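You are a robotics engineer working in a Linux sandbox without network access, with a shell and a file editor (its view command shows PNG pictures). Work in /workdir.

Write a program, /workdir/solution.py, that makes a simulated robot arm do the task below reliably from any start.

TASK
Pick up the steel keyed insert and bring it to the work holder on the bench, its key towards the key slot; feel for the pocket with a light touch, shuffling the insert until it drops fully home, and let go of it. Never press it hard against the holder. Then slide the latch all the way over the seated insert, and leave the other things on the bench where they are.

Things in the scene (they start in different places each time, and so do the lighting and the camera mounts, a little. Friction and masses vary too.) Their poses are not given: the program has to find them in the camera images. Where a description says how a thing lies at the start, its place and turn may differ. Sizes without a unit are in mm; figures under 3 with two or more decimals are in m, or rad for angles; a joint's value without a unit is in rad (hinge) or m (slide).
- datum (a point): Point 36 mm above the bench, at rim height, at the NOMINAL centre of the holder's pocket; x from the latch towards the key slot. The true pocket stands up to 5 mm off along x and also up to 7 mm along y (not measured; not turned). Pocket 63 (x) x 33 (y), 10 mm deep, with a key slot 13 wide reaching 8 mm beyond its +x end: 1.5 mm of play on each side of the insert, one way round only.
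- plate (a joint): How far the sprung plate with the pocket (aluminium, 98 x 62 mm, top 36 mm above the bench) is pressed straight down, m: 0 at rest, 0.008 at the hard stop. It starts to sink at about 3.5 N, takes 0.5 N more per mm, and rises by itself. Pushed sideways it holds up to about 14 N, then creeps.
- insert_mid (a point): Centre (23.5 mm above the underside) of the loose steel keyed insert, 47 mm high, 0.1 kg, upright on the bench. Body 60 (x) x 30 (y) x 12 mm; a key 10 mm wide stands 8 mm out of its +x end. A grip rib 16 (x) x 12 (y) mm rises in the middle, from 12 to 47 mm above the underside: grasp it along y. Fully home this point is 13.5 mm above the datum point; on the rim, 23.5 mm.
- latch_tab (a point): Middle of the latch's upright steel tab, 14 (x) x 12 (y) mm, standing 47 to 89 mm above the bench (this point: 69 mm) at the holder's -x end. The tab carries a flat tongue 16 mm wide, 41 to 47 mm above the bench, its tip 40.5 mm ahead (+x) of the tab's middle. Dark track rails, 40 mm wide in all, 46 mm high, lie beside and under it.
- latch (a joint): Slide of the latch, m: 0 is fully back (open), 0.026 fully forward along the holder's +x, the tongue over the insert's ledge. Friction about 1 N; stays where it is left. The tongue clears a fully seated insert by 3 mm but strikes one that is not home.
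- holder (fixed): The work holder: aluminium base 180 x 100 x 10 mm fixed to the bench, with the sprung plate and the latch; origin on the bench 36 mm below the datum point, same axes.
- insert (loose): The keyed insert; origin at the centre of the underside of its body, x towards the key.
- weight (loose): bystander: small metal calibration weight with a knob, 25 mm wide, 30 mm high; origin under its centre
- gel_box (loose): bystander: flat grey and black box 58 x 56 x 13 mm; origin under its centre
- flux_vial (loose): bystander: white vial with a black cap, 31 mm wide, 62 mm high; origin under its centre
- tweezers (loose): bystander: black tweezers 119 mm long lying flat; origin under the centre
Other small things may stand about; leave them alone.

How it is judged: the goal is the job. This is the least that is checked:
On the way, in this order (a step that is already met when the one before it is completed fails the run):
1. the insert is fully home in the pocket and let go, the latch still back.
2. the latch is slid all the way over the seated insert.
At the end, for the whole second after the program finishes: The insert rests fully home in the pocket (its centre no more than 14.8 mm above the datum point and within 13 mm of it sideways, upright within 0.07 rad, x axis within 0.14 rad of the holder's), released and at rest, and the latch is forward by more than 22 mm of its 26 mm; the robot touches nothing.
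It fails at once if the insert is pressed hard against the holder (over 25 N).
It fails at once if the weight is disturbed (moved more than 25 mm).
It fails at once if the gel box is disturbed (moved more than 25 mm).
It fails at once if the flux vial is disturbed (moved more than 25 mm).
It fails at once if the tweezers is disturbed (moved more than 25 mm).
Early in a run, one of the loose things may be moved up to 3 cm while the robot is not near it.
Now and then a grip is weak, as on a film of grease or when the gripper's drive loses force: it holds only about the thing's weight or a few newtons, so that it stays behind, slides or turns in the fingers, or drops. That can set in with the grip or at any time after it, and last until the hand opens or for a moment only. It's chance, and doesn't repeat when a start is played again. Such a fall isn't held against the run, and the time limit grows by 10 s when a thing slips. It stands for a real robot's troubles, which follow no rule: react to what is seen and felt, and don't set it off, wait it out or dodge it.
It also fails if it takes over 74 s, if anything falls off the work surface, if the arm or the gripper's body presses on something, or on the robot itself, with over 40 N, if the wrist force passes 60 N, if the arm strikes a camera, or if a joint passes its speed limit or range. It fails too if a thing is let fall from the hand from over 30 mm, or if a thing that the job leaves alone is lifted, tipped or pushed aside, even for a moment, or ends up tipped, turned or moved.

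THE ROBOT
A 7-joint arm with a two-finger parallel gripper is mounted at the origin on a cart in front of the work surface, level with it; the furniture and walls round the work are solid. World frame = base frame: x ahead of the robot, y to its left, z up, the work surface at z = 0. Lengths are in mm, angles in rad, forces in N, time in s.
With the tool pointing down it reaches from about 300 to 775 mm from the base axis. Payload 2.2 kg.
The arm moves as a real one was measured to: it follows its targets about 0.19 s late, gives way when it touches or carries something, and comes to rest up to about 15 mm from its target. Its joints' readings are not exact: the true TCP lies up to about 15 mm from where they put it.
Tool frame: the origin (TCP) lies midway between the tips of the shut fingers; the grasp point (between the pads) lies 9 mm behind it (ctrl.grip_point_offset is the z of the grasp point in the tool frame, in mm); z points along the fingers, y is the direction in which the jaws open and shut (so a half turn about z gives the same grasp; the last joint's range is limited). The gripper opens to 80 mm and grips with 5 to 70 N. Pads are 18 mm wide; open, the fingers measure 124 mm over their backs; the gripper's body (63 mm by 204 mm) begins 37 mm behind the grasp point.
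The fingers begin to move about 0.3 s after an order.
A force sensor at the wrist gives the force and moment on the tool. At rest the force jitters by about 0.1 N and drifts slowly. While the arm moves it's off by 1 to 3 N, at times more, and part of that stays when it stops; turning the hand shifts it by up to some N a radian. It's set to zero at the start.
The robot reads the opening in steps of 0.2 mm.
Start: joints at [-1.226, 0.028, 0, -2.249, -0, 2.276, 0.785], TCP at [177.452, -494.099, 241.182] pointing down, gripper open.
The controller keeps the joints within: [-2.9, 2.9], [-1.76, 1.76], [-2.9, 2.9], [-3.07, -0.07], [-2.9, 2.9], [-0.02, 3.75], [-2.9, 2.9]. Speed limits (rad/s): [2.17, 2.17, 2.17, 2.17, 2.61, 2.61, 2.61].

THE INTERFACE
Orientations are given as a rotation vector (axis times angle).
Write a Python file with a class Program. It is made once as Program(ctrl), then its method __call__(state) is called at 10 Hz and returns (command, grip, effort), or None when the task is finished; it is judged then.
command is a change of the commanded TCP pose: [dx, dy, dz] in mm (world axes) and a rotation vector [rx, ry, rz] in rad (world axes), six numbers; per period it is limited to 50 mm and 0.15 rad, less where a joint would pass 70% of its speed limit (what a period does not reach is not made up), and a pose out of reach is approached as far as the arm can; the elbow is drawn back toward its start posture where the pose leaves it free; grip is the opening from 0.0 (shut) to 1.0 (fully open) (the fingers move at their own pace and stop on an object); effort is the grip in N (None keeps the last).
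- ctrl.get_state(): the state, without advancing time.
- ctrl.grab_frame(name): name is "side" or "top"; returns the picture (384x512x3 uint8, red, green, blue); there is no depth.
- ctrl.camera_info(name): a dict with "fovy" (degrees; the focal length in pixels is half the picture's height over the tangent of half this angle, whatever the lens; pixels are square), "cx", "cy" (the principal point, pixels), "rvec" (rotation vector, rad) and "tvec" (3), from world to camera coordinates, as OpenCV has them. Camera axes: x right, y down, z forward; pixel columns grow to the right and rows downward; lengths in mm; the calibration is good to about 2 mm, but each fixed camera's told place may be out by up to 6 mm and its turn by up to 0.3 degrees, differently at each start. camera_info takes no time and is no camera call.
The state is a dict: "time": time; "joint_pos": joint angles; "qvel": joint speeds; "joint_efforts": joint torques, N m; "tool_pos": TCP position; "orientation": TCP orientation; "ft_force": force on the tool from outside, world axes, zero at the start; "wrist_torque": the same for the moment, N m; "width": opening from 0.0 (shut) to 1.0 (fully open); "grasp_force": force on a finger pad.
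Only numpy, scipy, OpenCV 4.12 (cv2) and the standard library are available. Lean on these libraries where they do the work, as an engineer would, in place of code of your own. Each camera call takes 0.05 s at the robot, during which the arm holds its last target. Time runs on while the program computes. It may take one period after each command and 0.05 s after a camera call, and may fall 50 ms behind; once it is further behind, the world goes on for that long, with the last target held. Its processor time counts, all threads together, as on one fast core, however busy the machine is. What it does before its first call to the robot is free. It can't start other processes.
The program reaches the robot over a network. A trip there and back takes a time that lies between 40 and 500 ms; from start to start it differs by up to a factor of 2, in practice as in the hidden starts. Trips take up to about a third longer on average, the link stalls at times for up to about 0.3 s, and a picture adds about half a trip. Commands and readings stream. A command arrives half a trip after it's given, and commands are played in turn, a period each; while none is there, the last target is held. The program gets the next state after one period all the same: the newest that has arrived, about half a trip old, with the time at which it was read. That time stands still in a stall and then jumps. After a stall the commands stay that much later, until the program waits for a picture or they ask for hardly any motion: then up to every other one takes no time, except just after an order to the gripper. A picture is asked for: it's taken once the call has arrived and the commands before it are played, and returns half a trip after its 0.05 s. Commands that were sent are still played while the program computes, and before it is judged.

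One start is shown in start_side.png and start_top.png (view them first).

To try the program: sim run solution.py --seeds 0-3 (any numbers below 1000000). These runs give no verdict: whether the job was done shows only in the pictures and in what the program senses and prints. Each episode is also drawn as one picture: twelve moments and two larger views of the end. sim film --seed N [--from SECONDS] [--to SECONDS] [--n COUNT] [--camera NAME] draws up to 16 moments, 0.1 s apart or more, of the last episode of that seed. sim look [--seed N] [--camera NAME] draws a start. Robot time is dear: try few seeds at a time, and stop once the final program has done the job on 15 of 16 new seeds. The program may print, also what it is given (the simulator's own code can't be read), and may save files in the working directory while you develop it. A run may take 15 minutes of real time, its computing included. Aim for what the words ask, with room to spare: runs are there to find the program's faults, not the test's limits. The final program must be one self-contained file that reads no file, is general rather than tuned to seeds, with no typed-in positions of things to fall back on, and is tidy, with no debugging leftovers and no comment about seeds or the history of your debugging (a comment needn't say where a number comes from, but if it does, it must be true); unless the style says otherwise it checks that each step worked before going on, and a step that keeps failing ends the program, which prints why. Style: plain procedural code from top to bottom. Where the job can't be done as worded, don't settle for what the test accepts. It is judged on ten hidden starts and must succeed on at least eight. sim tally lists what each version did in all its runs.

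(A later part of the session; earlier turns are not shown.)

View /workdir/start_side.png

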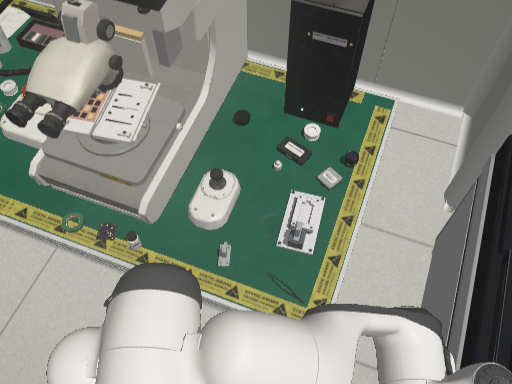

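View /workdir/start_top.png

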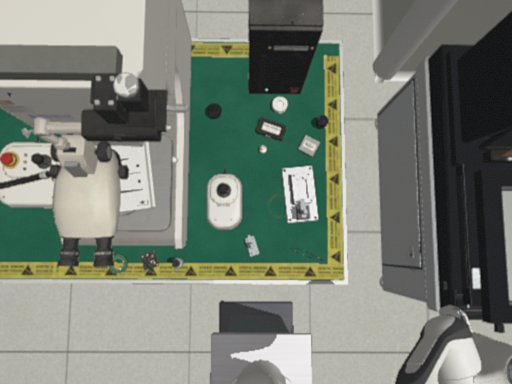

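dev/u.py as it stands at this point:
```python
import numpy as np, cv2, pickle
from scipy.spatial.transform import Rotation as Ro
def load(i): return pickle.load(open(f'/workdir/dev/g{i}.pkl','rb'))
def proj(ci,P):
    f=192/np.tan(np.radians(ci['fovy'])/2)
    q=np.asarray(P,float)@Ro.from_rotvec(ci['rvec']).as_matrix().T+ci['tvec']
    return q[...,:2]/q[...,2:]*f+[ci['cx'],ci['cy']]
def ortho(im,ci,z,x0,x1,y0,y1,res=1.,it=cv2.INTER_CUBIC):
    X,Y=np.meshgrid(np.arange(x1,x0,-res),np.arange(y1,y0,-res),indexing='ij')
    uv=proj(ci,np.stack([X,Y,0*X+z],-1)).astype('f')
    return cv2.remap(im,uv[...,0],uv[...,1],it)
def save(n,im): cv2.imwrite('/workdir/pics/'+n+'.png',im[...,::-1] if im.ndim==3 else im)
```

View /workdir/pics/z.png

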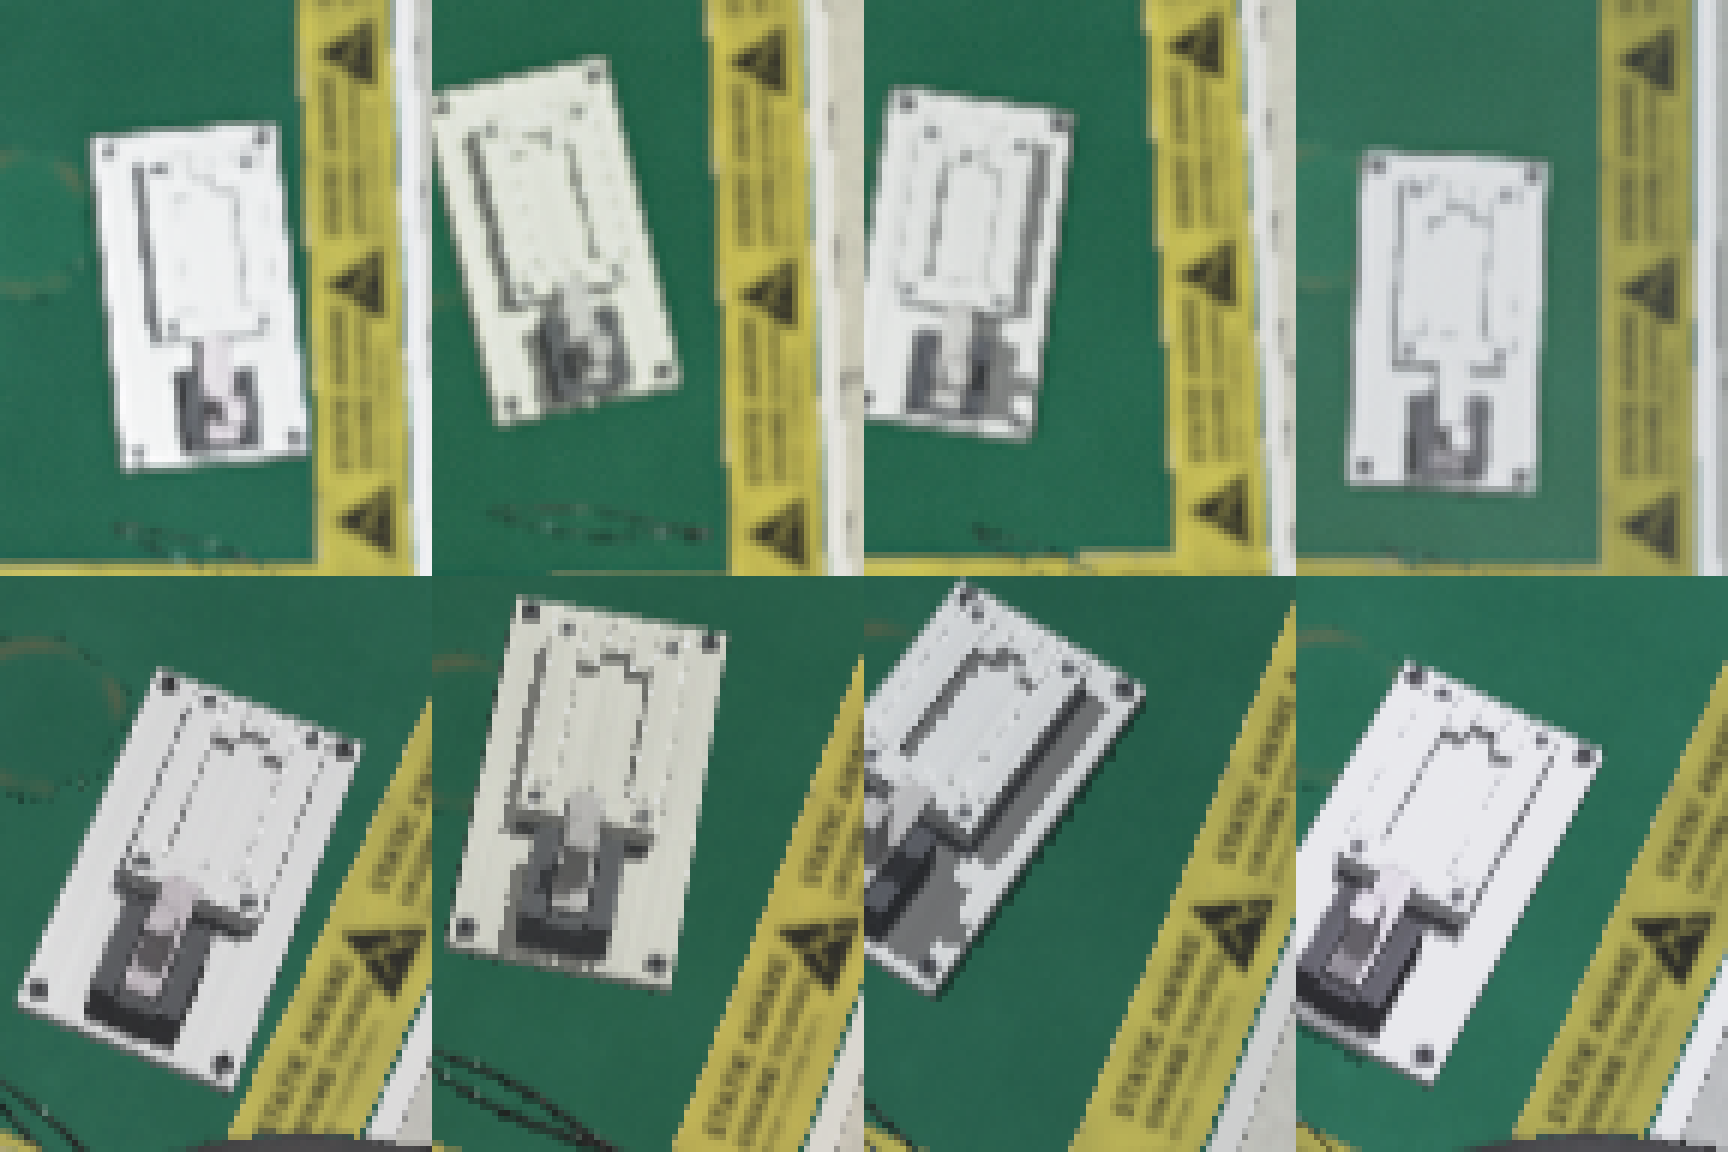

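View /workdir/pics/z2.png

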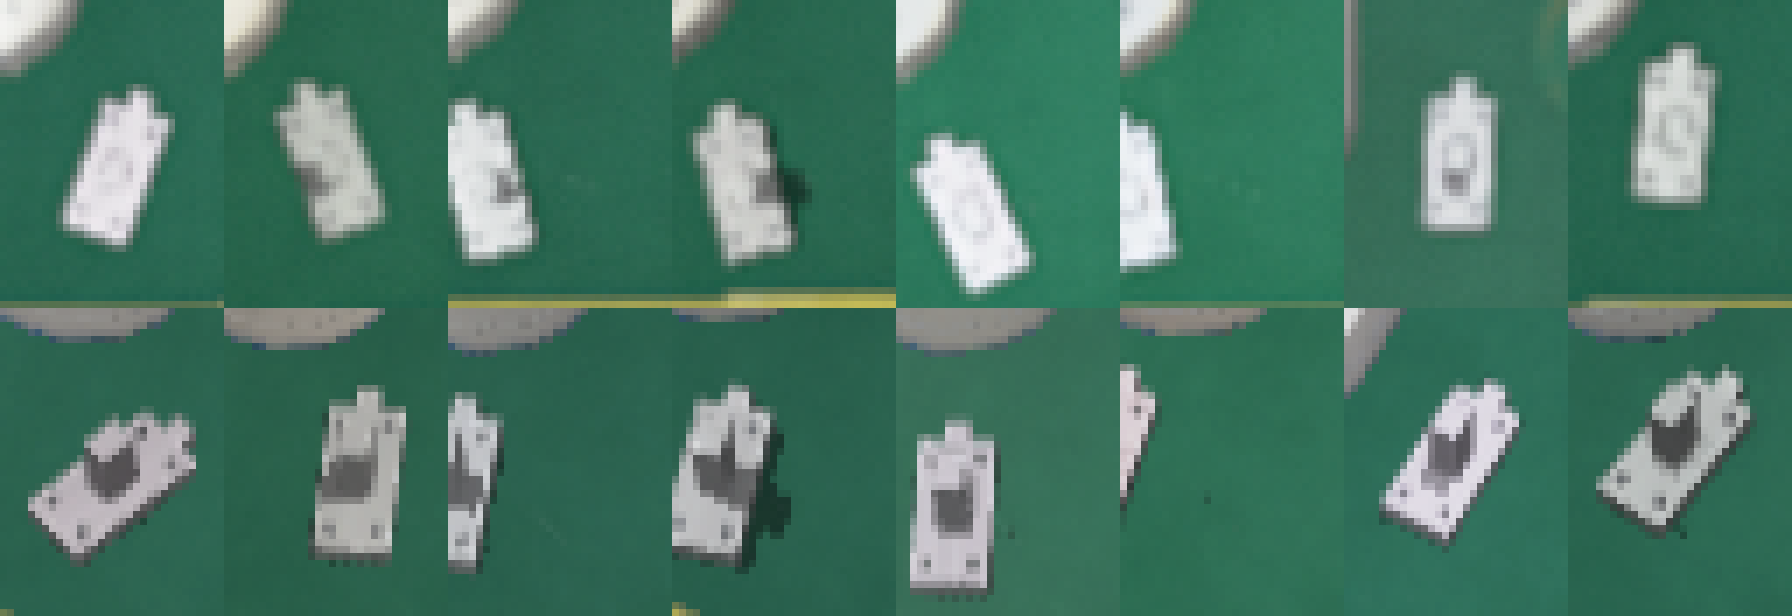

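```bash
cd /workdir; cat > dev/t1.py <<'E'
import numpy as np, cv2, pickle, os
from scipy.spatial.transform import Rotation as Ro
def down(y): return Ro.from_euler('z',y)*Ro.from_euler('x',np.pi)
class Program:
    def __init__(s, ctrl):
        s.c=ctrl; s.g=s.run(); s.log=[]; s.pics=[]; s.grip=0.6
    def __call__(s, st):
        s.st=st
        r=next(s.g,None)
        if r is None:
            i=0
            while os.path.exists(f'/workdir/dev/m{i}.pkl'): i+=1
            pickle.dump((s.log,s.pics,{n:s.c.camera_info(n) for n in ('top','side')}),open(f'/workdir/dev/m{i}.pkl','wb'))
            return None
        s.log.append((st,s.p.copy(),s.R.as_rotvec()))
        return r,s.grip,30
    def move(s,p,R,T):
        p0,R0=s.p.copy(),s.R; rv=(R*R0.inv()).as_rotvec(); n=int(T*10)
        for k in range(1,n+1):
            u=k/n; u=u*u*(3-2*u)
            pn=p0+(np.array(p)-p0)*u; Rn=Ro.from_rotvec(rv*u)*R0
            c=np.r_[pn-s.p,(Rn*s.R.inv()).as_rotvec()]; s.p,s.R=pn,Rn
            yield c
    def hold(s,T):
        for k in range(int(T*10)): yield np.zeros(6)
    def pic(s):
        s.pics.append((s.c.grab_frame('top'),s.c.grab_frame('side'),s.c.get_state()))
    def run(s):
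        s.p=s.st['tool_pos'].copy(); s.R=Ro.from_rotvec(s.st['orientation'])
        s.pic()
        yield from s.move([440,30,160],down(0),2.5); yield from s.hold(1); s.pic()
        yield from s.move([440,30,80],down(0),1); yield from s.hold(1); s.pic()
        yield from s.move([450,30,80],down(0),2); yield from s.move([450,20,80],down(0),2); yield from s.move([440,20,80],down(0),2); yield from s.hold(.5)
        yield from s.move([440,30,140],down(0),1)
        yield from s.move([550,-170,120],down(0),1.5); yield from s.hold(1); s.pic()
        yield from s.move([440,-70,80],down(0),1.5); yield from s.hold(1); s.pic()
        yield from s.move([440,-70,80],down(-1.3),1.5); yield from s.hold(1); s.pic()
E
sim run dev/t1.py --seeds 1; cd dev; python3 -c "
from u import *
log,pics,ci=pickle.load(open('m0.pkl','rb'))
np.set_printoptions(precision=1,suppress=True,linewidth=200)
for k,(st,p,r) in enumerate(log):
    if k%2==0: print(k,'%.2f'%st['time'],p,st['tool_pos']-p,1000*(Ro.from_rotvec(st['orientation'])*Ro.from_rotvec(r).inv()).as_rotvec(),st['ft_force'],'%.2f'%st['width'])
rows=[]
for j,n in enumerate(('top','side')):
    L=[]
    for pc in pics[1:]:
        c=proj(ci[n],pc[2]['tool_pos']); im=cv2.resize(pc[j],None,fx=3,fy=3,interpolation=cv2.INTER_CUBIC)
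        c=(c*3+1).astype(int); cv2.circle(im,tuple(c),3,(255,0,0),-1)
        im=np.pad(im,((300,300),(300,300),(0,0)));c+=300
        L.append(im[c[1]-220:c[1]+220,c[0]-190:c[0]+190])
    rows.append(np.hstack(L))
save('z',np.vstack(rows))
"
```

View /workdir/pics/z.png

```text
seed 1: ran (23.84 s)
  peaks (forces smoothed over 0.04 s; joint_speed as a share of its limit): {'wrist_N': 33.72, 'joint_speed': 0.49}
seed 1 drawn, picture: /workdir/pics/film_9_1.png
1 run
0 0.00 [ 178.3 -490.5  239.7] [-1.2 -2.4  0.4] [ 0.   0.  -5.7] [0. 0. 0.] 1.00
2 0.50 [ 187.5 -472.1  236.9] [-10.5 -20.8   3.2] [  0.1   0.1 -48.7] [ 0.1 -0.   0.3] 1.00
4 0.70 [ 204.4 -438.5  231.7] [-25.8 -51.1   5.6] [   6.     2.7 -122.1] [-0.4 -0.5 -0.4] 0.99
6 0.90 [ 227.3 -392.9  224.7] [-36.6 -78.8   5.5] [  20.4   10.5 -183.7] [-0.2 -0.2 -0. ] 0.77
8 1.10 [ 254.7 -338.4  216.4] [-42.6 -98.9   7.7] [  23.1   17.4 -226.1] [-0.8 -0.2 -0.3] 0.61
10 1.29 [ 285.  -278.3  207.2] [ -49.  -114.5   11.3] [  19.1   24.8 -261.7] [0.3 0.  1.3] 0.60
12 1.47 [ 316.4 -215.8  197.6] [ -55.6 -128.6   14.3] [  17.3   27.  -297. ] [ 1.3  1.5 -1. ] 0.60
14 1.70 [ 347.4 -154.1  188.2] [ -50.8 -117.2   13.8] [  13.5   27.6 -277.2] [ 0.   0.6 -0.6] 0.60
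16 1.90 [376.4 -96.4 179.3] [ -50.  -110.5   14.2] [   7.3   26.  -263.4] [1.7 2.3 1.1] 0.60
18 2.10 [401.8 -45.9 171.6] [-48.3 -99.8  15. ] [  -0.1   20.5 -227.3] [ 1.4  2.7 -0.3] 0.60
20 2.30 [422.   -5.9 165.5] [-46.2 -84.2  15.5] [ -11.8   11.1 -184.6] [2.4 3.4 0.3] 0.60
22 2.49 [435.2  20.5 161.5] [-40.2 -63.   12.9] [  -7.5    4.9 -141.5] [ 1.7  4.1 -0.1] 0.60
24 2.70 [440.  30. 160.] [-25.7 -33.8   8.5] [ -3.7   4.4 -73.2] [1.4 3.1 0.7] 0.60
26 2.90 [440.  30. 160.] [-13.  -10.4   3.5] [  0.1   7.6 -18.2] [ 0.9  4.1 -0.1] 0.60
28 3.10 [440.  30. 160.] [-7.9 -1.2  0.7] [ 3.9 11.1  1.7] [ 1.   3.9 -0. ] 0.60
30 3.30 [440.  30. 160.] [-7.  -2.3  0.4] [ 4.5 11.5  2.2] [0.9 3.2 0. ] 0.60
32 3.50 [440.  30. 160.] [-6.9 -2.7  0.7] [ 4.7 10.9  2.8] [ 1.1  3.7 -0.1] 0.60
34 3.69 [440.  30. 160.] [-6.8 -2.5  0.9] [ 5.1 10.4  3.8] [ 1.1  3.5 -0.1] 0.60
36 4.22 [440.   30.  151.7] [-6.8 -2.1  9.3] [ 5.8 10.4  4.2] [ 1.1  3.8 -0.4] 0.60
38 4.43 [440.   30.  131.8] [-6.7 -2.4 28.4] [ 5.2 10.5  4.1] [0.9 3.5 0.1] 0.60
40 4.62 [440.   30.  108.2] [-5.1 -2.5 45.1] [3.9 7.7 4.1] [1.8 3.2 0.8] 0.60
42 4.83 [440.   30.   88.3] [-3.7 -2.5 45.6] [3.7 7.4 4.1] [1.3 3.5 0.6] 0.60
44 5.03 [440.  30.  80.] [-3.9 -2.8 29.5] [ 4.5 10.   3.6] [0.9 3.2 0.4] 0.60
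46 5.23 [440.  30.  80.] [-5.5 -2.8  9. ] [ 6.1 13.7  3. ] [ 1.4  4.4 -0.6] 0.60
48 5.43 [440.  30.  80.] [-6.9 -2.6  0.2] [ 7.2 16.5  2.9] [ 1.2  3.1 -0.4] 0.60
50 5.63 [440.  30.  80.] [-6.3 -2.5  0.1] [ 5.3 15.2  4.2] [1.2 3.5 0.2] 0.60
52 5.83 [440.  30.  80.] [-6.  -2.6  0.2] [ 3.4 14.7  5.1] [1.1 3.1 0.3] 0.60
54 6.03 [440.  30.  80.] [-6.  -2.8  0.1] [ 1.4 14.7  5.7] [0.8 3.2 0.4] 0.60
56 6.58 [440.3  30.   80. ] [-6.2 -2.9 -0. ] [-1.8 14.5  7.2] [0.8 3.5 0.1] 0.60
58 6.78 [441.  30.  80.] [-6.9 -3.2 -0. ] [-2.2 14.4  6.8] [0.8 3.5 0.1] 0.60
60 6.97 [442.2  30.   80. ] [-7.7 -3.4  0.1] [-3.4 13.9  7. ] [0.9 3.6 0.2] 0.60
62 7.18 [443.5  30.   80. ] [-8.3 -3.4  0.4] [-4.8 12.5  7.7] [ 0.7  3.4 -0.2] 0.60
64 7.38 [445.  30.  80.] [-8.7 -3.5  1. ] [-6.1 10.5  8.1] [0.9 3.3 0.2] 0.60
66 7.58 [446.5  30.   80. ] [-8.9 -3.6  1.6] [-6.8  8.3  7.3] [0.8 3.4 0.2] 0.60
68 7.78 [447.8  30.   80. ] [-8.8 -3.5  2.2] [-6.9  6.1  5.8] [1.1 3.1 0.3] 0.60
70 7.98 [449.  30.  80.] [-8.5 -3.4  2.2] [-6.9  4.9  4.3] [1.2 3.2 0.4] 0.60
72 8.18 [449.7  30.   80. ] [-7.8 -3.3  2.1] [-6.8  4.   2.8] [1.5 3.5 0.2] 0.60
74 8.38 [450.  30.  80.] [-6.9 -3.1  1.9] [-6.7  3.2  1.4] [1.  3.4 0.4] 0.60
76 8.58 [450.   29.7  80. ] [-6.1 -2.8  1.9] [-6.7  2.8  0.1] [0.9 3.5 0.1] 0.60
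78 8.78 [450.  29.  80.] [-5.8 -2.   1.8] [-6.8  2.7 -1.1] [ 0.9  3.5 -0.1] 0.60
80 8.98 [450.   27.8  80. ] [-5.8 -1.1  1.7] [-6.9  2.7 -2.9] [0.8 3.6 0.1] 0.60
82 9.18 [450.   26.5  80. ] [-5.8 -0.4  1.7] [-7.2  2.8 -5.1] [1.2 3.3 0.3] 0.60
84 9.38 [450.  25.  80.] [-5.7 -0.   1.7] [-7.2  2.9 -5.9] [0.7 3.5 0.1] 0.60
86 9.57 [450.   23.5  80. ] [-5.7  0.1  1.7] [-7.1  3.  -6.1] [1.2 3.8 0.4] 0.60
88 9.78 [450.   22.2  80. ] [-5.6 -0.   1.7] [-7.1  3.1 -6.1] [0.9 3.6 0.5] 0.60
90 9.98 [450.  21.  80.] [-5.5 -0.4  1.6] [-7.   3.2 -6.2] [ 1.   3.7 -0.1] 0.60
92 10.18 [450.   20.3  80. ] [-5.5 -0.9  1.6] [-7.   3.2 -6.2] [1.3 3.6 0.4] 0.60
94 10.38 [450.  20.  80.] [-5.5 -1.7  1.6] [-6.9  3.3 -6.1] [1.4 3.4 0.1] 0.60
96 10.58 [449.7  20.   80. ] [-5.1 -2.3  1.6] [-6.9  3.4 -6.1] [1.4 3.5 0.1] 0.60
98 10.78 [449.  20.  80.] [-4.4 -2.5  1.6] [-6.9  3.4 -6.1] [ 1.4  3.5 -0.1] 0.60
100 10.97 [447.8  20.   80. ] [-3.3 -2.5  1.6] [-6.8  3.4 -6. ] [1.5 3.5 0.3] 0.60
102 11.18 [446.5  20.   80. ] [-1.9 -2.4  1.6] [-6.8  3.4 -6. ] [ 1.5  3.5 -0. ] 0.60
104 11.38 [445.  20.  80.] [-0.4 -2.3  1.6] [-6.7  3.4 -6. ] [1.6 3.5 0.1] 0.60
106 11.58 [443.5  20.   80. ] [ 1.  -2.3  1.6] [-6.7  3.5 -6. ] [1.7 3.5 0.1] 0.60
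108 11.78 [442.2  20.   80. ] [ 2.2 -2.2  1.5] [-6.7  3.8 -6. ] [ 1.5  3.6 -0.1] 0.60
110 11.97 [441.  20.  80.] [ 2.2 -2.2  0.9] [-6.7  5.9 -5.9] [1.4 3.  0.1] 0.60
112 12.18 [440.3  20.   80. ] [ 1.7 -2.2  0.1] [-6.8  8.2 -5.9] [ 1.2  3.3 -0. ] 0.60
114 12.38 [440.  20.  80.] [ 1.  -2.2 -0.4] [-6.9 10.1 -6. ] [ 1.3  3.2 -0. ] 0.60
116 12.57 [440.  20.  80.] [ 0.3 -2.2 -0.8] [-6.9 11.2 -6. ] [1.2 3.5 0.6] 0.60
118 12.78 [440.  20.  80.] [ 0.1 -2.2 -0.9] [-6.9 11.6 -6. ] [1.  3.7 0.4] 0.60
120 12.98 [440.   20.3  81.7] [ 0.1 -2.5 -2.6] [-6.9 11.6 -6. ] [1.2 3.6 0.3] 0.60
122 13.18 [440.   22.2  93. ] [  0.1  -4.4 -13.8] [-6.9 11.6 -6. ] [1.1 3.6 0.4] 0.60
124 13.38 [440.  25. 110.] [  0.3  -6.7 -30.5] [-6.8 10.8 -5.4] [ 1.1  3.7 -0.1] 0.60
126 13.58 [440.   27.8 127. ] [  3.6  -7.9 -40. ] [-6.3 -2.1 -3.1] [ 0.5  3.1 -0.5] 0.60
128 13.78 [440.   29.7 138.3] [  5.2  -7.4 -34.6] [-7.2 -5.9  0.4] [ 1.1  3.  -0.1] 0.60
130 13.97 [441.4  27.5 139.7] [  4.3  -3.1 -18.9] [-8.1 -8.3  3.4] [0.9 4.  0.2] 0.60
132 14.18 [451.4   9.2 137.9] [-5.7 16.8 -3.9] [ -8.6 -11.    5.6] [2.1 3.4 1. ] 0.60
134 14.38 [468.5 -21.9 134.8] [-22.5  45.    1.1] [ -9.  -12.1   0.5] [0.9 4.  0.4] 0.60
136 14.57 [489.5 -60.  131. ] [-39.7  67.2   6.2] [ -9.9 -16.1  -2.2] [0.2 5.  0.1] 0.60
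138 14.78 [511.3 -99.6 127. ] [-46.   73.2  10.8] [-10.6 -22.   -4.6] [1.5 3.2 0.1] 0.60
140 14.98 [ 530.7 -134.9  123.5] [-45.2  68.9  11.3] [-12.3 -22.1  -6.7] [1.2 2.9 0.9] 0.60
142 15.18 [ 544.7 -160.3  121. ] [-38.9  56.6   9.6] [-14.3 -20.   -7.4] [ 1.2  3.1 -0.5] 0.60
144 15.38 [ 550. -170.  120.] [-24.7  30.9   6. ] [-16.  -17.2  -7.6] [2.  2.3 0.3] 0.60
146 15.53 [ 550. -170.  120.] [-13.8  12.1   3. ] [-16.9 -15.2  -7.5] [ 1.1  3.5 -0. ] 0.60
148 15.78 [ 550. -170.  120.] [-5.1 -1.4 -0.6] [-18.6 -11.9  -7.5] [ 1.   3.3 -0.6] 0.60
150 15.97 [ 550. -170.  120.] [-3.9 -1.4 -0.9] [-18.4 -11.2  -6.7] [0.8 3.4 0. ] 0.60
152 16.18 [ 550. -170.  120.] [-3.5 -0.6 -0.8] [-17.5 -11.4  -5.5] [0.8 3.6 0.2] 0.60
154 16.38 [ 550. -170.  120.] [-3.5 -0.3 -0.9] [-16.  -11.8  -5.6] [0.8 3.3 0.5] 0.60
156 16.92 [ 544.7 -165.1  118.1] [ 2. -5.  1.] [-12.8 -12.7  -6.7] [0.7 3.3 0.4] 0.60
158 17.12 [ 530.7 -152.5  113. ] [ 16.1 -17.3   6. ] [-12.3 -12.8  -6. ] [0.9 3.3 0.2] 0.60
160 17.32 [ 511.3 -134.8  105.9] [ 32.5 -30.1   9.7] [-7.5 -5.1 -0.3] [ 1.5  2.8 -0.4] 0.60
162 17.52 [ 489.5 -115.    98. ] [ 42.  -38.7   7.4] [ 2.7 14.4  6.4] [ 2.   3.4 -0.2] 0.60
164 17.73 [468.5 -95.9  90.4] [ 43.8 -40.3   5.3] [ 9.1 18.3  5.4] [1.9 4.6 0.1] 0.60
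166 17.92 [451.4 -80.4  84.2] [ 44.1 -43.1   6.9] [1.8 3.6 5.4] [ 5.9 -3.4  0.5] 0.60
168 18.12 [441.4 -71.3  80.5] [ 49.2 -50.9  10.3] [-13.4 -38.4   4.8] [ 16.3 -14.   -1.2] 0.60
170 18.32 [440. -70.  80.] [ 49.2 -51.4  10.4] [-24.8 -69.7   3.3] [ 20.9 -19.4  -1.5] 0.60
172 18.52 [440. -70.  80.] [ 48.2 -51.1  10.3] [-29.6 -84.5   1.1] [ 22.3 -21.3  -1.9] 0.60
174 18.73 [440. -70.  80.] [ 48.  -51.   10.3] [-30.4 -87.8  -0. ] [ 22.4 -21.5  -2.3] 0.60
176 18.93 [440. -70.  80.] [ 48.  -51.   10.3] [-30.4 -87.8  -0.3] [ 22.6 -21.4  -2.3] 0.60
178 19.12 [440. -70.  80.] [ 48.  -51.   10.3] [-30.4 -87.8  -0.3] [ 22.4 -21.4  -2.4] 0.60
180 19.32 [440. -70.  80.] [ 48.  -51.   10.3] [-31.2 -87.6  16.2] [ 22.5 -21.6  -2.4] 0.60
182 19.85 [440. -70.  80.] [ 48.  -51.   10.3] [-36.3 -85.7 134.2] [ 22.7 -21.6  -2.4] 0.60
184 20.07 [440. -70.  80.] [ 48.2 -51.   10.4] [-43.6 -83.6 293.6] [ 20.6 -21.   -0.8] 0.60
186 20.27 [440. -70.  80.] [ 36.3 -43.    6.5] [-37.6 -56.4 409.5] [3.6 1.9 0.7] 0.60
188 20.46 [440. -70.  80.] [ 7.5 -5.  -8. ] [ -8.5  -3.6 486.9] [ 1.4  4.  -1.9] 0.60
190 20.66 [440. -70.  80.] [ 3.3  0.6 -7.4] [ -7.1  -0.5 474.4] [ 0.7  1.3 -0.2] 0.60
192 20.87 [440. -70.  80.] [ 3.1 -4.6 -6. ] [-10.3  -2.8 377.1] [ 0.5 -0.1 -0.4] 0.60
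194 21.07 [440. -70.  80.] [ 3.1 -4.5 -5.9] [-11.2  -3.5 230.1] [0.3 0.2 0.4] 0.60
196 21.26 [440. -70.  80.] [ 3.1 -3.6 -5.8] [-11.4  -3.7  88.6] [-0.1  0.8 -0.2] 0.60
198 21.46 [440. -70.  80.] [ 3.  -3.4 -5.9] [-11.4  -3.7  29.7] [-0.2  0.3  0.4] 0.60
200 21.66 [440. -70.  80.] [ 3.  -3.4 -5.9] [-11.3  -3.7  17.4] [0.  0.2 0.2] 0.60
202 21.87 [440. -70.  80.] [ 3.  -3.4 -5.9] [-11.3  -3.7  14.1] [-0.  -0.   0.4] 0.60
204 22.07 [440. -70.  80.] [ 3.  -3.3 -5.9] [-11.3  -3.6  12.5] [0.3 0.2 0.2] 0.60
```

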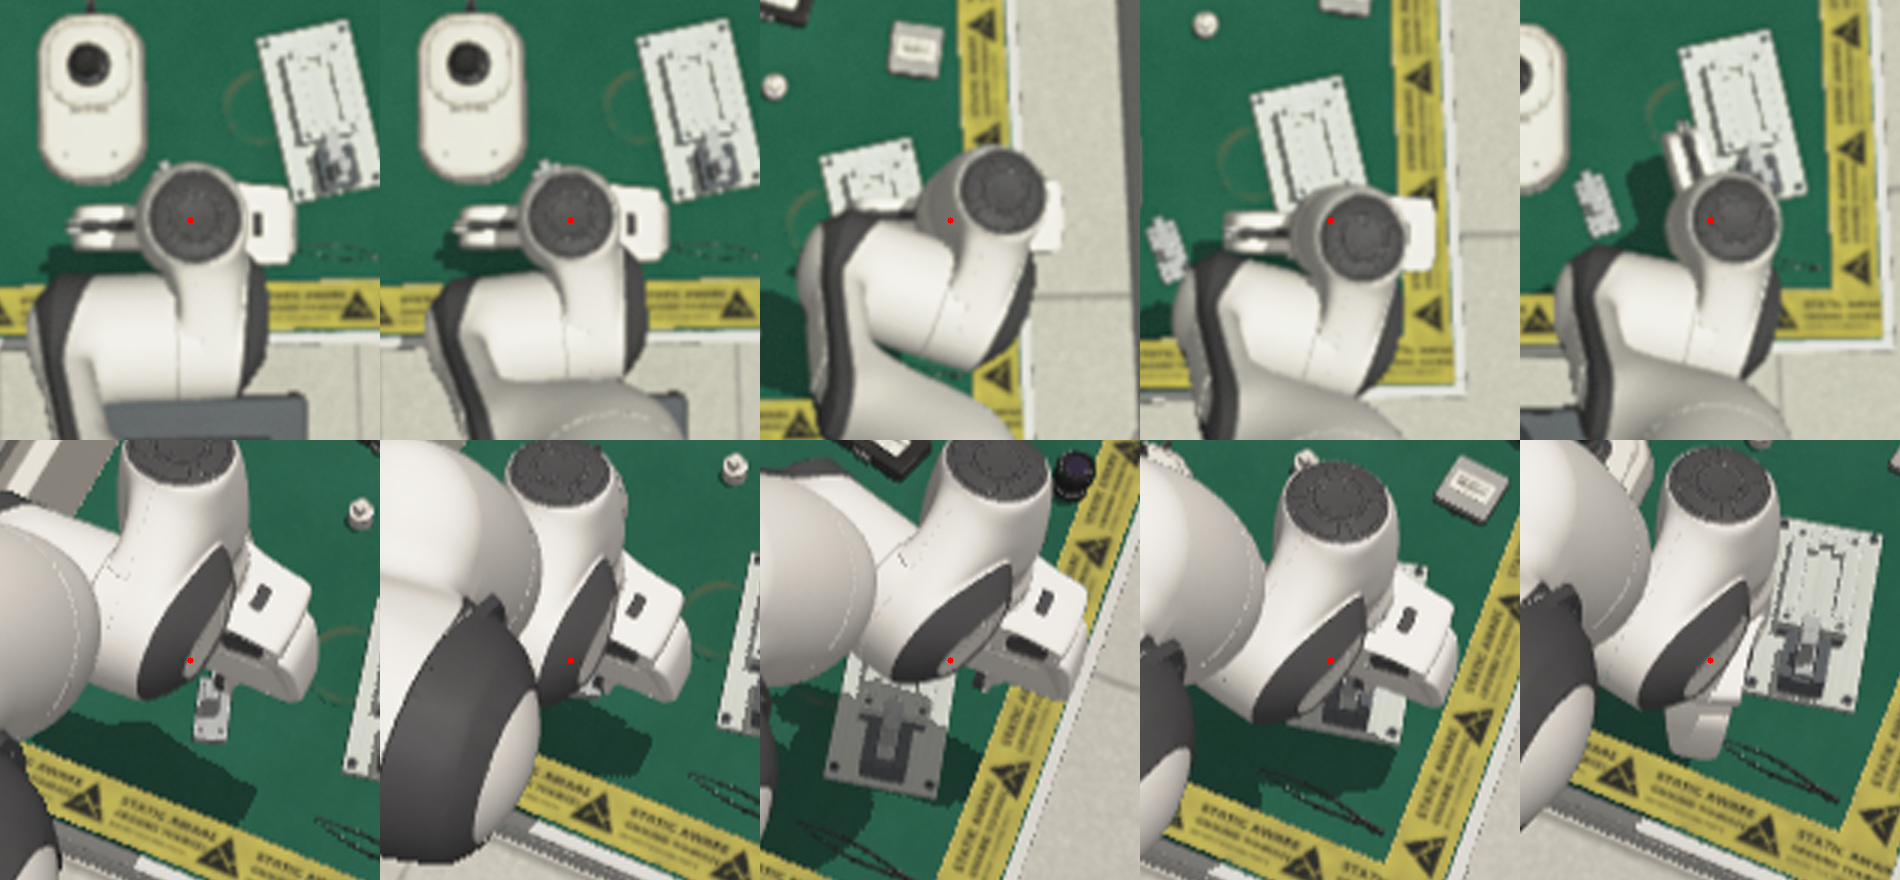

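```bash
cd /workdir/dev; cat > vis.py <<'E'
import numpy as np, cv2
from scipy.optimize import least_squares
from scipy.spatial.transform import Rotation
def project(camera, points):
    focal = 192 / np.tan(np.radians(camera["fovy"]) / 2)
    local = points @ Rotation.from_rotvec(camera["rvec"]).as_matrix().T + camera["tvec"]
    return focal * local[..., :2] / local[..., 2:] + [camera["cx"], camera["cy"]]
def turn(yaw):
    c, s = np.cos(yaw), np.sin(yaw)
    return np.array([[c, -s], [s, c]])
def grid(x0, x1, y0, y1, step):
    return np.stack(np.meshgrid(np.arange(x0, x1 + step / 2, step), np.arange(y0, y1 + step / 2, step), indexing="ij"), -1)
def sample(image, camera, xy, z):
    pixels = project(camera, np.dstack([xy, np.full(xy.shape[:2], z)])).astype(np.float32)
    return cv2.remap(image, pixels, None, cv2.INTER_LINEAR)
def box(xy,x0,x1,hw):
    return np.maximum(np.maximum(x0-xy[...,0],xy[...,0]-x1),np.abs(xy[...,1])-hw)
def insert_shape(xy): return np.minimum(box(xy,-30,30,15),box(xy,0,38,5))
def base_shape(xy): return box(xy,-90,90,50)
def refine(blue,camera,shape,z,guess):
    xy=grid(-110,110,-70,70,2.); xy=xy[np.abs(shape(xy))<6]@turn(guess[2]).T+guess[:2]
    seen=sample(blue,camera,xy[None],z)[0]
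    def res(p):
        cover=0.5-0.5*np.tanh(shape((xy-p[:2])@turn(p[2]))/2.6)
        return p[3]+(p[4]-p[3])*cover-seen
    r=least_squares(res,[*guess,*np.percentile(seen,[15,85])],loss='soft_l1',f_scale=8,x_scale=[1,1,.02,10,10],max_nfev=20)
    return r.x[:3], np.sqrt(np.mean(r.fun**2))/max(r.x[4]-r.x[3],1)
def find(picture,camera,shape,z,size):
    blue=picture[...,2].astype(np.float32)
    xy=grid(250,850,-450,450,2.)
    flat=sample(blue,camera,xy,z)
    green=sample(picture[...,1].astype(np.float32)-picture[...,0],camera,xy,z)>25
    mat=np.median(flat[green])
    out=[]
    for level in (1.35,1.7):
      mask=(flat>level*mat).astype(np.uint8)
      for c in cv2.findContours(mask,cv2.RETR_LIST,cv2.CHAIN_APPROX_SIMPLE)[0]:
        (j,i),(w,h),a=cv2.minAreaRect(c)
        if np.abs(2*np.array([max(w,h),min(w,h)])-size).max()>14: continue
        yaw=-np.radians(a)+(np.pi/2 if w>h else 0)
        for y in (yaw,yaw+np.pi):
            out.append(refine(blue,camera,shape,z,np.r_[xy[0,0]+2*np.array([i,j]),y]))
    return sorted(out,key=lambda r:r[1])
E
python3 -c "
from u import *; from vis import *; import time
np.set_printoptions(precision=3,suppress=True,linewidth=200)
A={'top':[],'side':[]}
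for i in range(8):
    d=load(i)
    for n in ('top','side'):
        t=time.time()
        I=find(d[n][0],d[n+'_i'],insert_shape,12,[68,30]); H=find(d[n][0],d[n+'_i'],base_shape,10,[180,100])
        print(i,n,I[0][0] if I else 0,[round(r[1],3) for r in I],H[0][0] if H else 0,[round(r[1],3) for r in H[:1]],round(time.time()-t,2))
        if H:
            h=H[0][0]; 
            if np.cos(h[2])<0: h[2]+=np.pi
            A[n].append([sample(d[n][0],d[n+'_i'],grid(-100,100,-55,55,.5)@turn(h[2]).T+h[:2],z)[::-1,::-1] for z in (36,47,89)])
save('z',np.vstack([np.hstack([a[0] for a in A[n]]) for n in A]))
L=[]
for n in A:
  for k in range(3):
    m=np.mean([a[k] for a in A[n]],0).astype(np.uint8); m=cv2.resize(m,None,fx=1.5,fy=1.5)
    for x in range(-100,100,10): cv2.line(m,(0,(100-x)*3),(25 if x%50==0 else 10,(100-x)*3),(255,0,0)); cv2.line(m,(160,(100-x)*3),(168,(100-x)*3),(255,0,0))
    L.append(m)
save('z2',np.hstack(L))
d=load(0)
save('z3',np.vstack([np.hstack([ortho(d[n][0],d[n+'_i'],z,440,720,20,210,.8) for z in (0,20,40,50,60,110)]) for n in A]))
"
```

View /workdir/pics/z.png

View /workdir/pics/z2.png

View /workdir/pics/z3.png

```text
0 top [435.239  45.742  -0.362] [np.float64(0.071), np.float64(0.071), np.float64(0.154), np.float64(0.155), np.float64(0.166), np.float64(0.166), np.float64(0.198), np.float64(0.202)] [ 518.975 -159.952    0.072] [np.float64(0.112)] 0.11
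0 side [437.013  48.004  -0.363] [np.float64(0.17), np.float64(0.17), np.float64(0.202), np.float64(0.203), np.float64(0.203), np.float64(0.204), np.float64(0.263), np.float64(0.264)] [ 519.688 -157.67     3.211] [np.float64(0.117)] 0.11
1 top [439.797  51.219   0.338] [np.float64(0.135), np.float64(0.137), np.float64(0.154), np.float64(0.154), np.float64(0.161), np.float64(0.162), np.float64(0.224), np.float64(0.225)] [ 551.281 -116.6      0.197] [np.float64(0.133)] 0.1
1 side [443.051  39.53    0.326] [np.float64(0.16), np.float64(0.16), np.float64(0.213), np.float64(0.216), np.float64(0.221), np.float64(0.222), np.float64(0.255), np.float64(0.255)] [ 553.963 -128.893    3.337] [np.float64(0.154)] 0.1
2 top [428.599  82.989   0.263] [np.float64(0.114), np.float64(0.117), np.float64(0.159), np.float64(0.159), np.float64(0.16), np.float64(0.16), np.float64(0.214), np.float64(0.214)] [ 574.415 -171.949    2.925] [np.float64(0.112)] 0.09
2 side [418.439  84.134   0.269] [np.float64(0.142), np.float64(0.145), np.float64(0.223), np.float64(0.226), np.float64(0.226), np.float64(0.227), np.float64(0.23), np.float64(0.231)] [ 563.165 -168.734    2.927] [np.float64(0.097)] 0.11
3 top [428.432  67.051   0.227] [np.float64(0.144), np.float64(0.146), np.float64(0.151), np.float64(0.151), np.float64(0.156), np.float64(0.157), np.float64(0.25), np.float64(0.254), np.float64(0.57), np.float64(0.668)] [ 538.926 -103.172   -0.182] [np.float64(0.13)] 0.1
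3 side [429.208  73.153   0.229] [np.float64(0.171), np.float64(0.173), np.float64(0.212), np.float64(0.213), np.float64(0.213), np.float64(0.214), np.float64(0.255), np.float64(0.256), np.float64(6.974), np.float64(8.371)] [539.39  -96.47    2.964] [np.float64(0.116)] 0.12
4 top [416.953  64.374   0.4  ] [np.float64(0.077), np.float64(0.077), np.float64(0.148), np.float64(0.148), np.float64(0.161), np.float64(0.161), np.float64(0.201), np.float64(0.201)] [ 600.737 -175.775   -0.188] [np.float64(0.113)] 0.09
4 side [418.302  60.792   0.399] [np.float64(0.123), np.float64(0.124), np.float64(0.221), np.float64(0.221), np.float64(0.222), np.float64(0.224), np.float64(0.225), np.float64(0.225), np.float64(17.866), np.float64(21.041)] [ 602.973 -178.735   -0.182] [np.float64(0.109)] 0.11
5 top [424.698  96.201   0.178] [np.float64(0.088), np.float64(0.091), np.float64(0.153), np.float64(0.153), np.float64(0.155), np.float64(0.155), np.float64(0.202), np.float64(0.205)] [ 571.64  -133.412    3.139] [np.float64(0.111)] 0.1
5 side [424.224  97.913   0.19 ] [np.float64(0.122), np.float64(0.125), np.float64(0.213), np.float64(0.215), np.float64(0.219), np.float64(0.219), np.float64(0.237), np.float64(0.239), np.float64(0.35), np.float64(0.353), np.float64(17.368), np.float64(21.538)] [ 572.616 -132.529    0.004] [np.float64(0.112)] 0.13
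6 top [505.829  13.741  -0.021] [np.float64(0.077), np.float64(0.08), np.float64(0.155), np.float64(0.156), np.float64(0.165), np.float64(0.165), np.float64(0.196), np.float64(0.2)] [ 505.759 -133.403    3.11 ] [np.float64(0.139)] 0.11
6 side [510.675  19.666  -0.042] [np.float64(0.102), np.float64(0.105), np.float64(0.196), np.float64(0.197), np.float64(0.198), np.float64(0.2), np.float64(0.211), np.float64(0.216), np.float64(2.668), np.float64(4.744)] [ 509.215 -127.657   -0.038] [np.float64(0.13)] 0.13
7 top [452.871  52.357  -0.121] [np.float64(0.085), np.float64(0.087), np.float64(0.158), np.float64(0.16), np.float64(0.166), np.float64(0.166), np.float64(0.199), np.float64(0.199)] [ 579.077 -114.225    3.023] [np.float64(0.104)] 0.1
7 side [448.593  56.04   -0.116] [np.float64(0.161), np.float64(0.168), np.float64(0.23), np.float64(0.23), np.float64(0.232), np.float64(0.232), np.float64(0.271), np.float64(0.271)] [ 574.361 -110.885   -0.119] [np.float64(0.111)] 0.1
```

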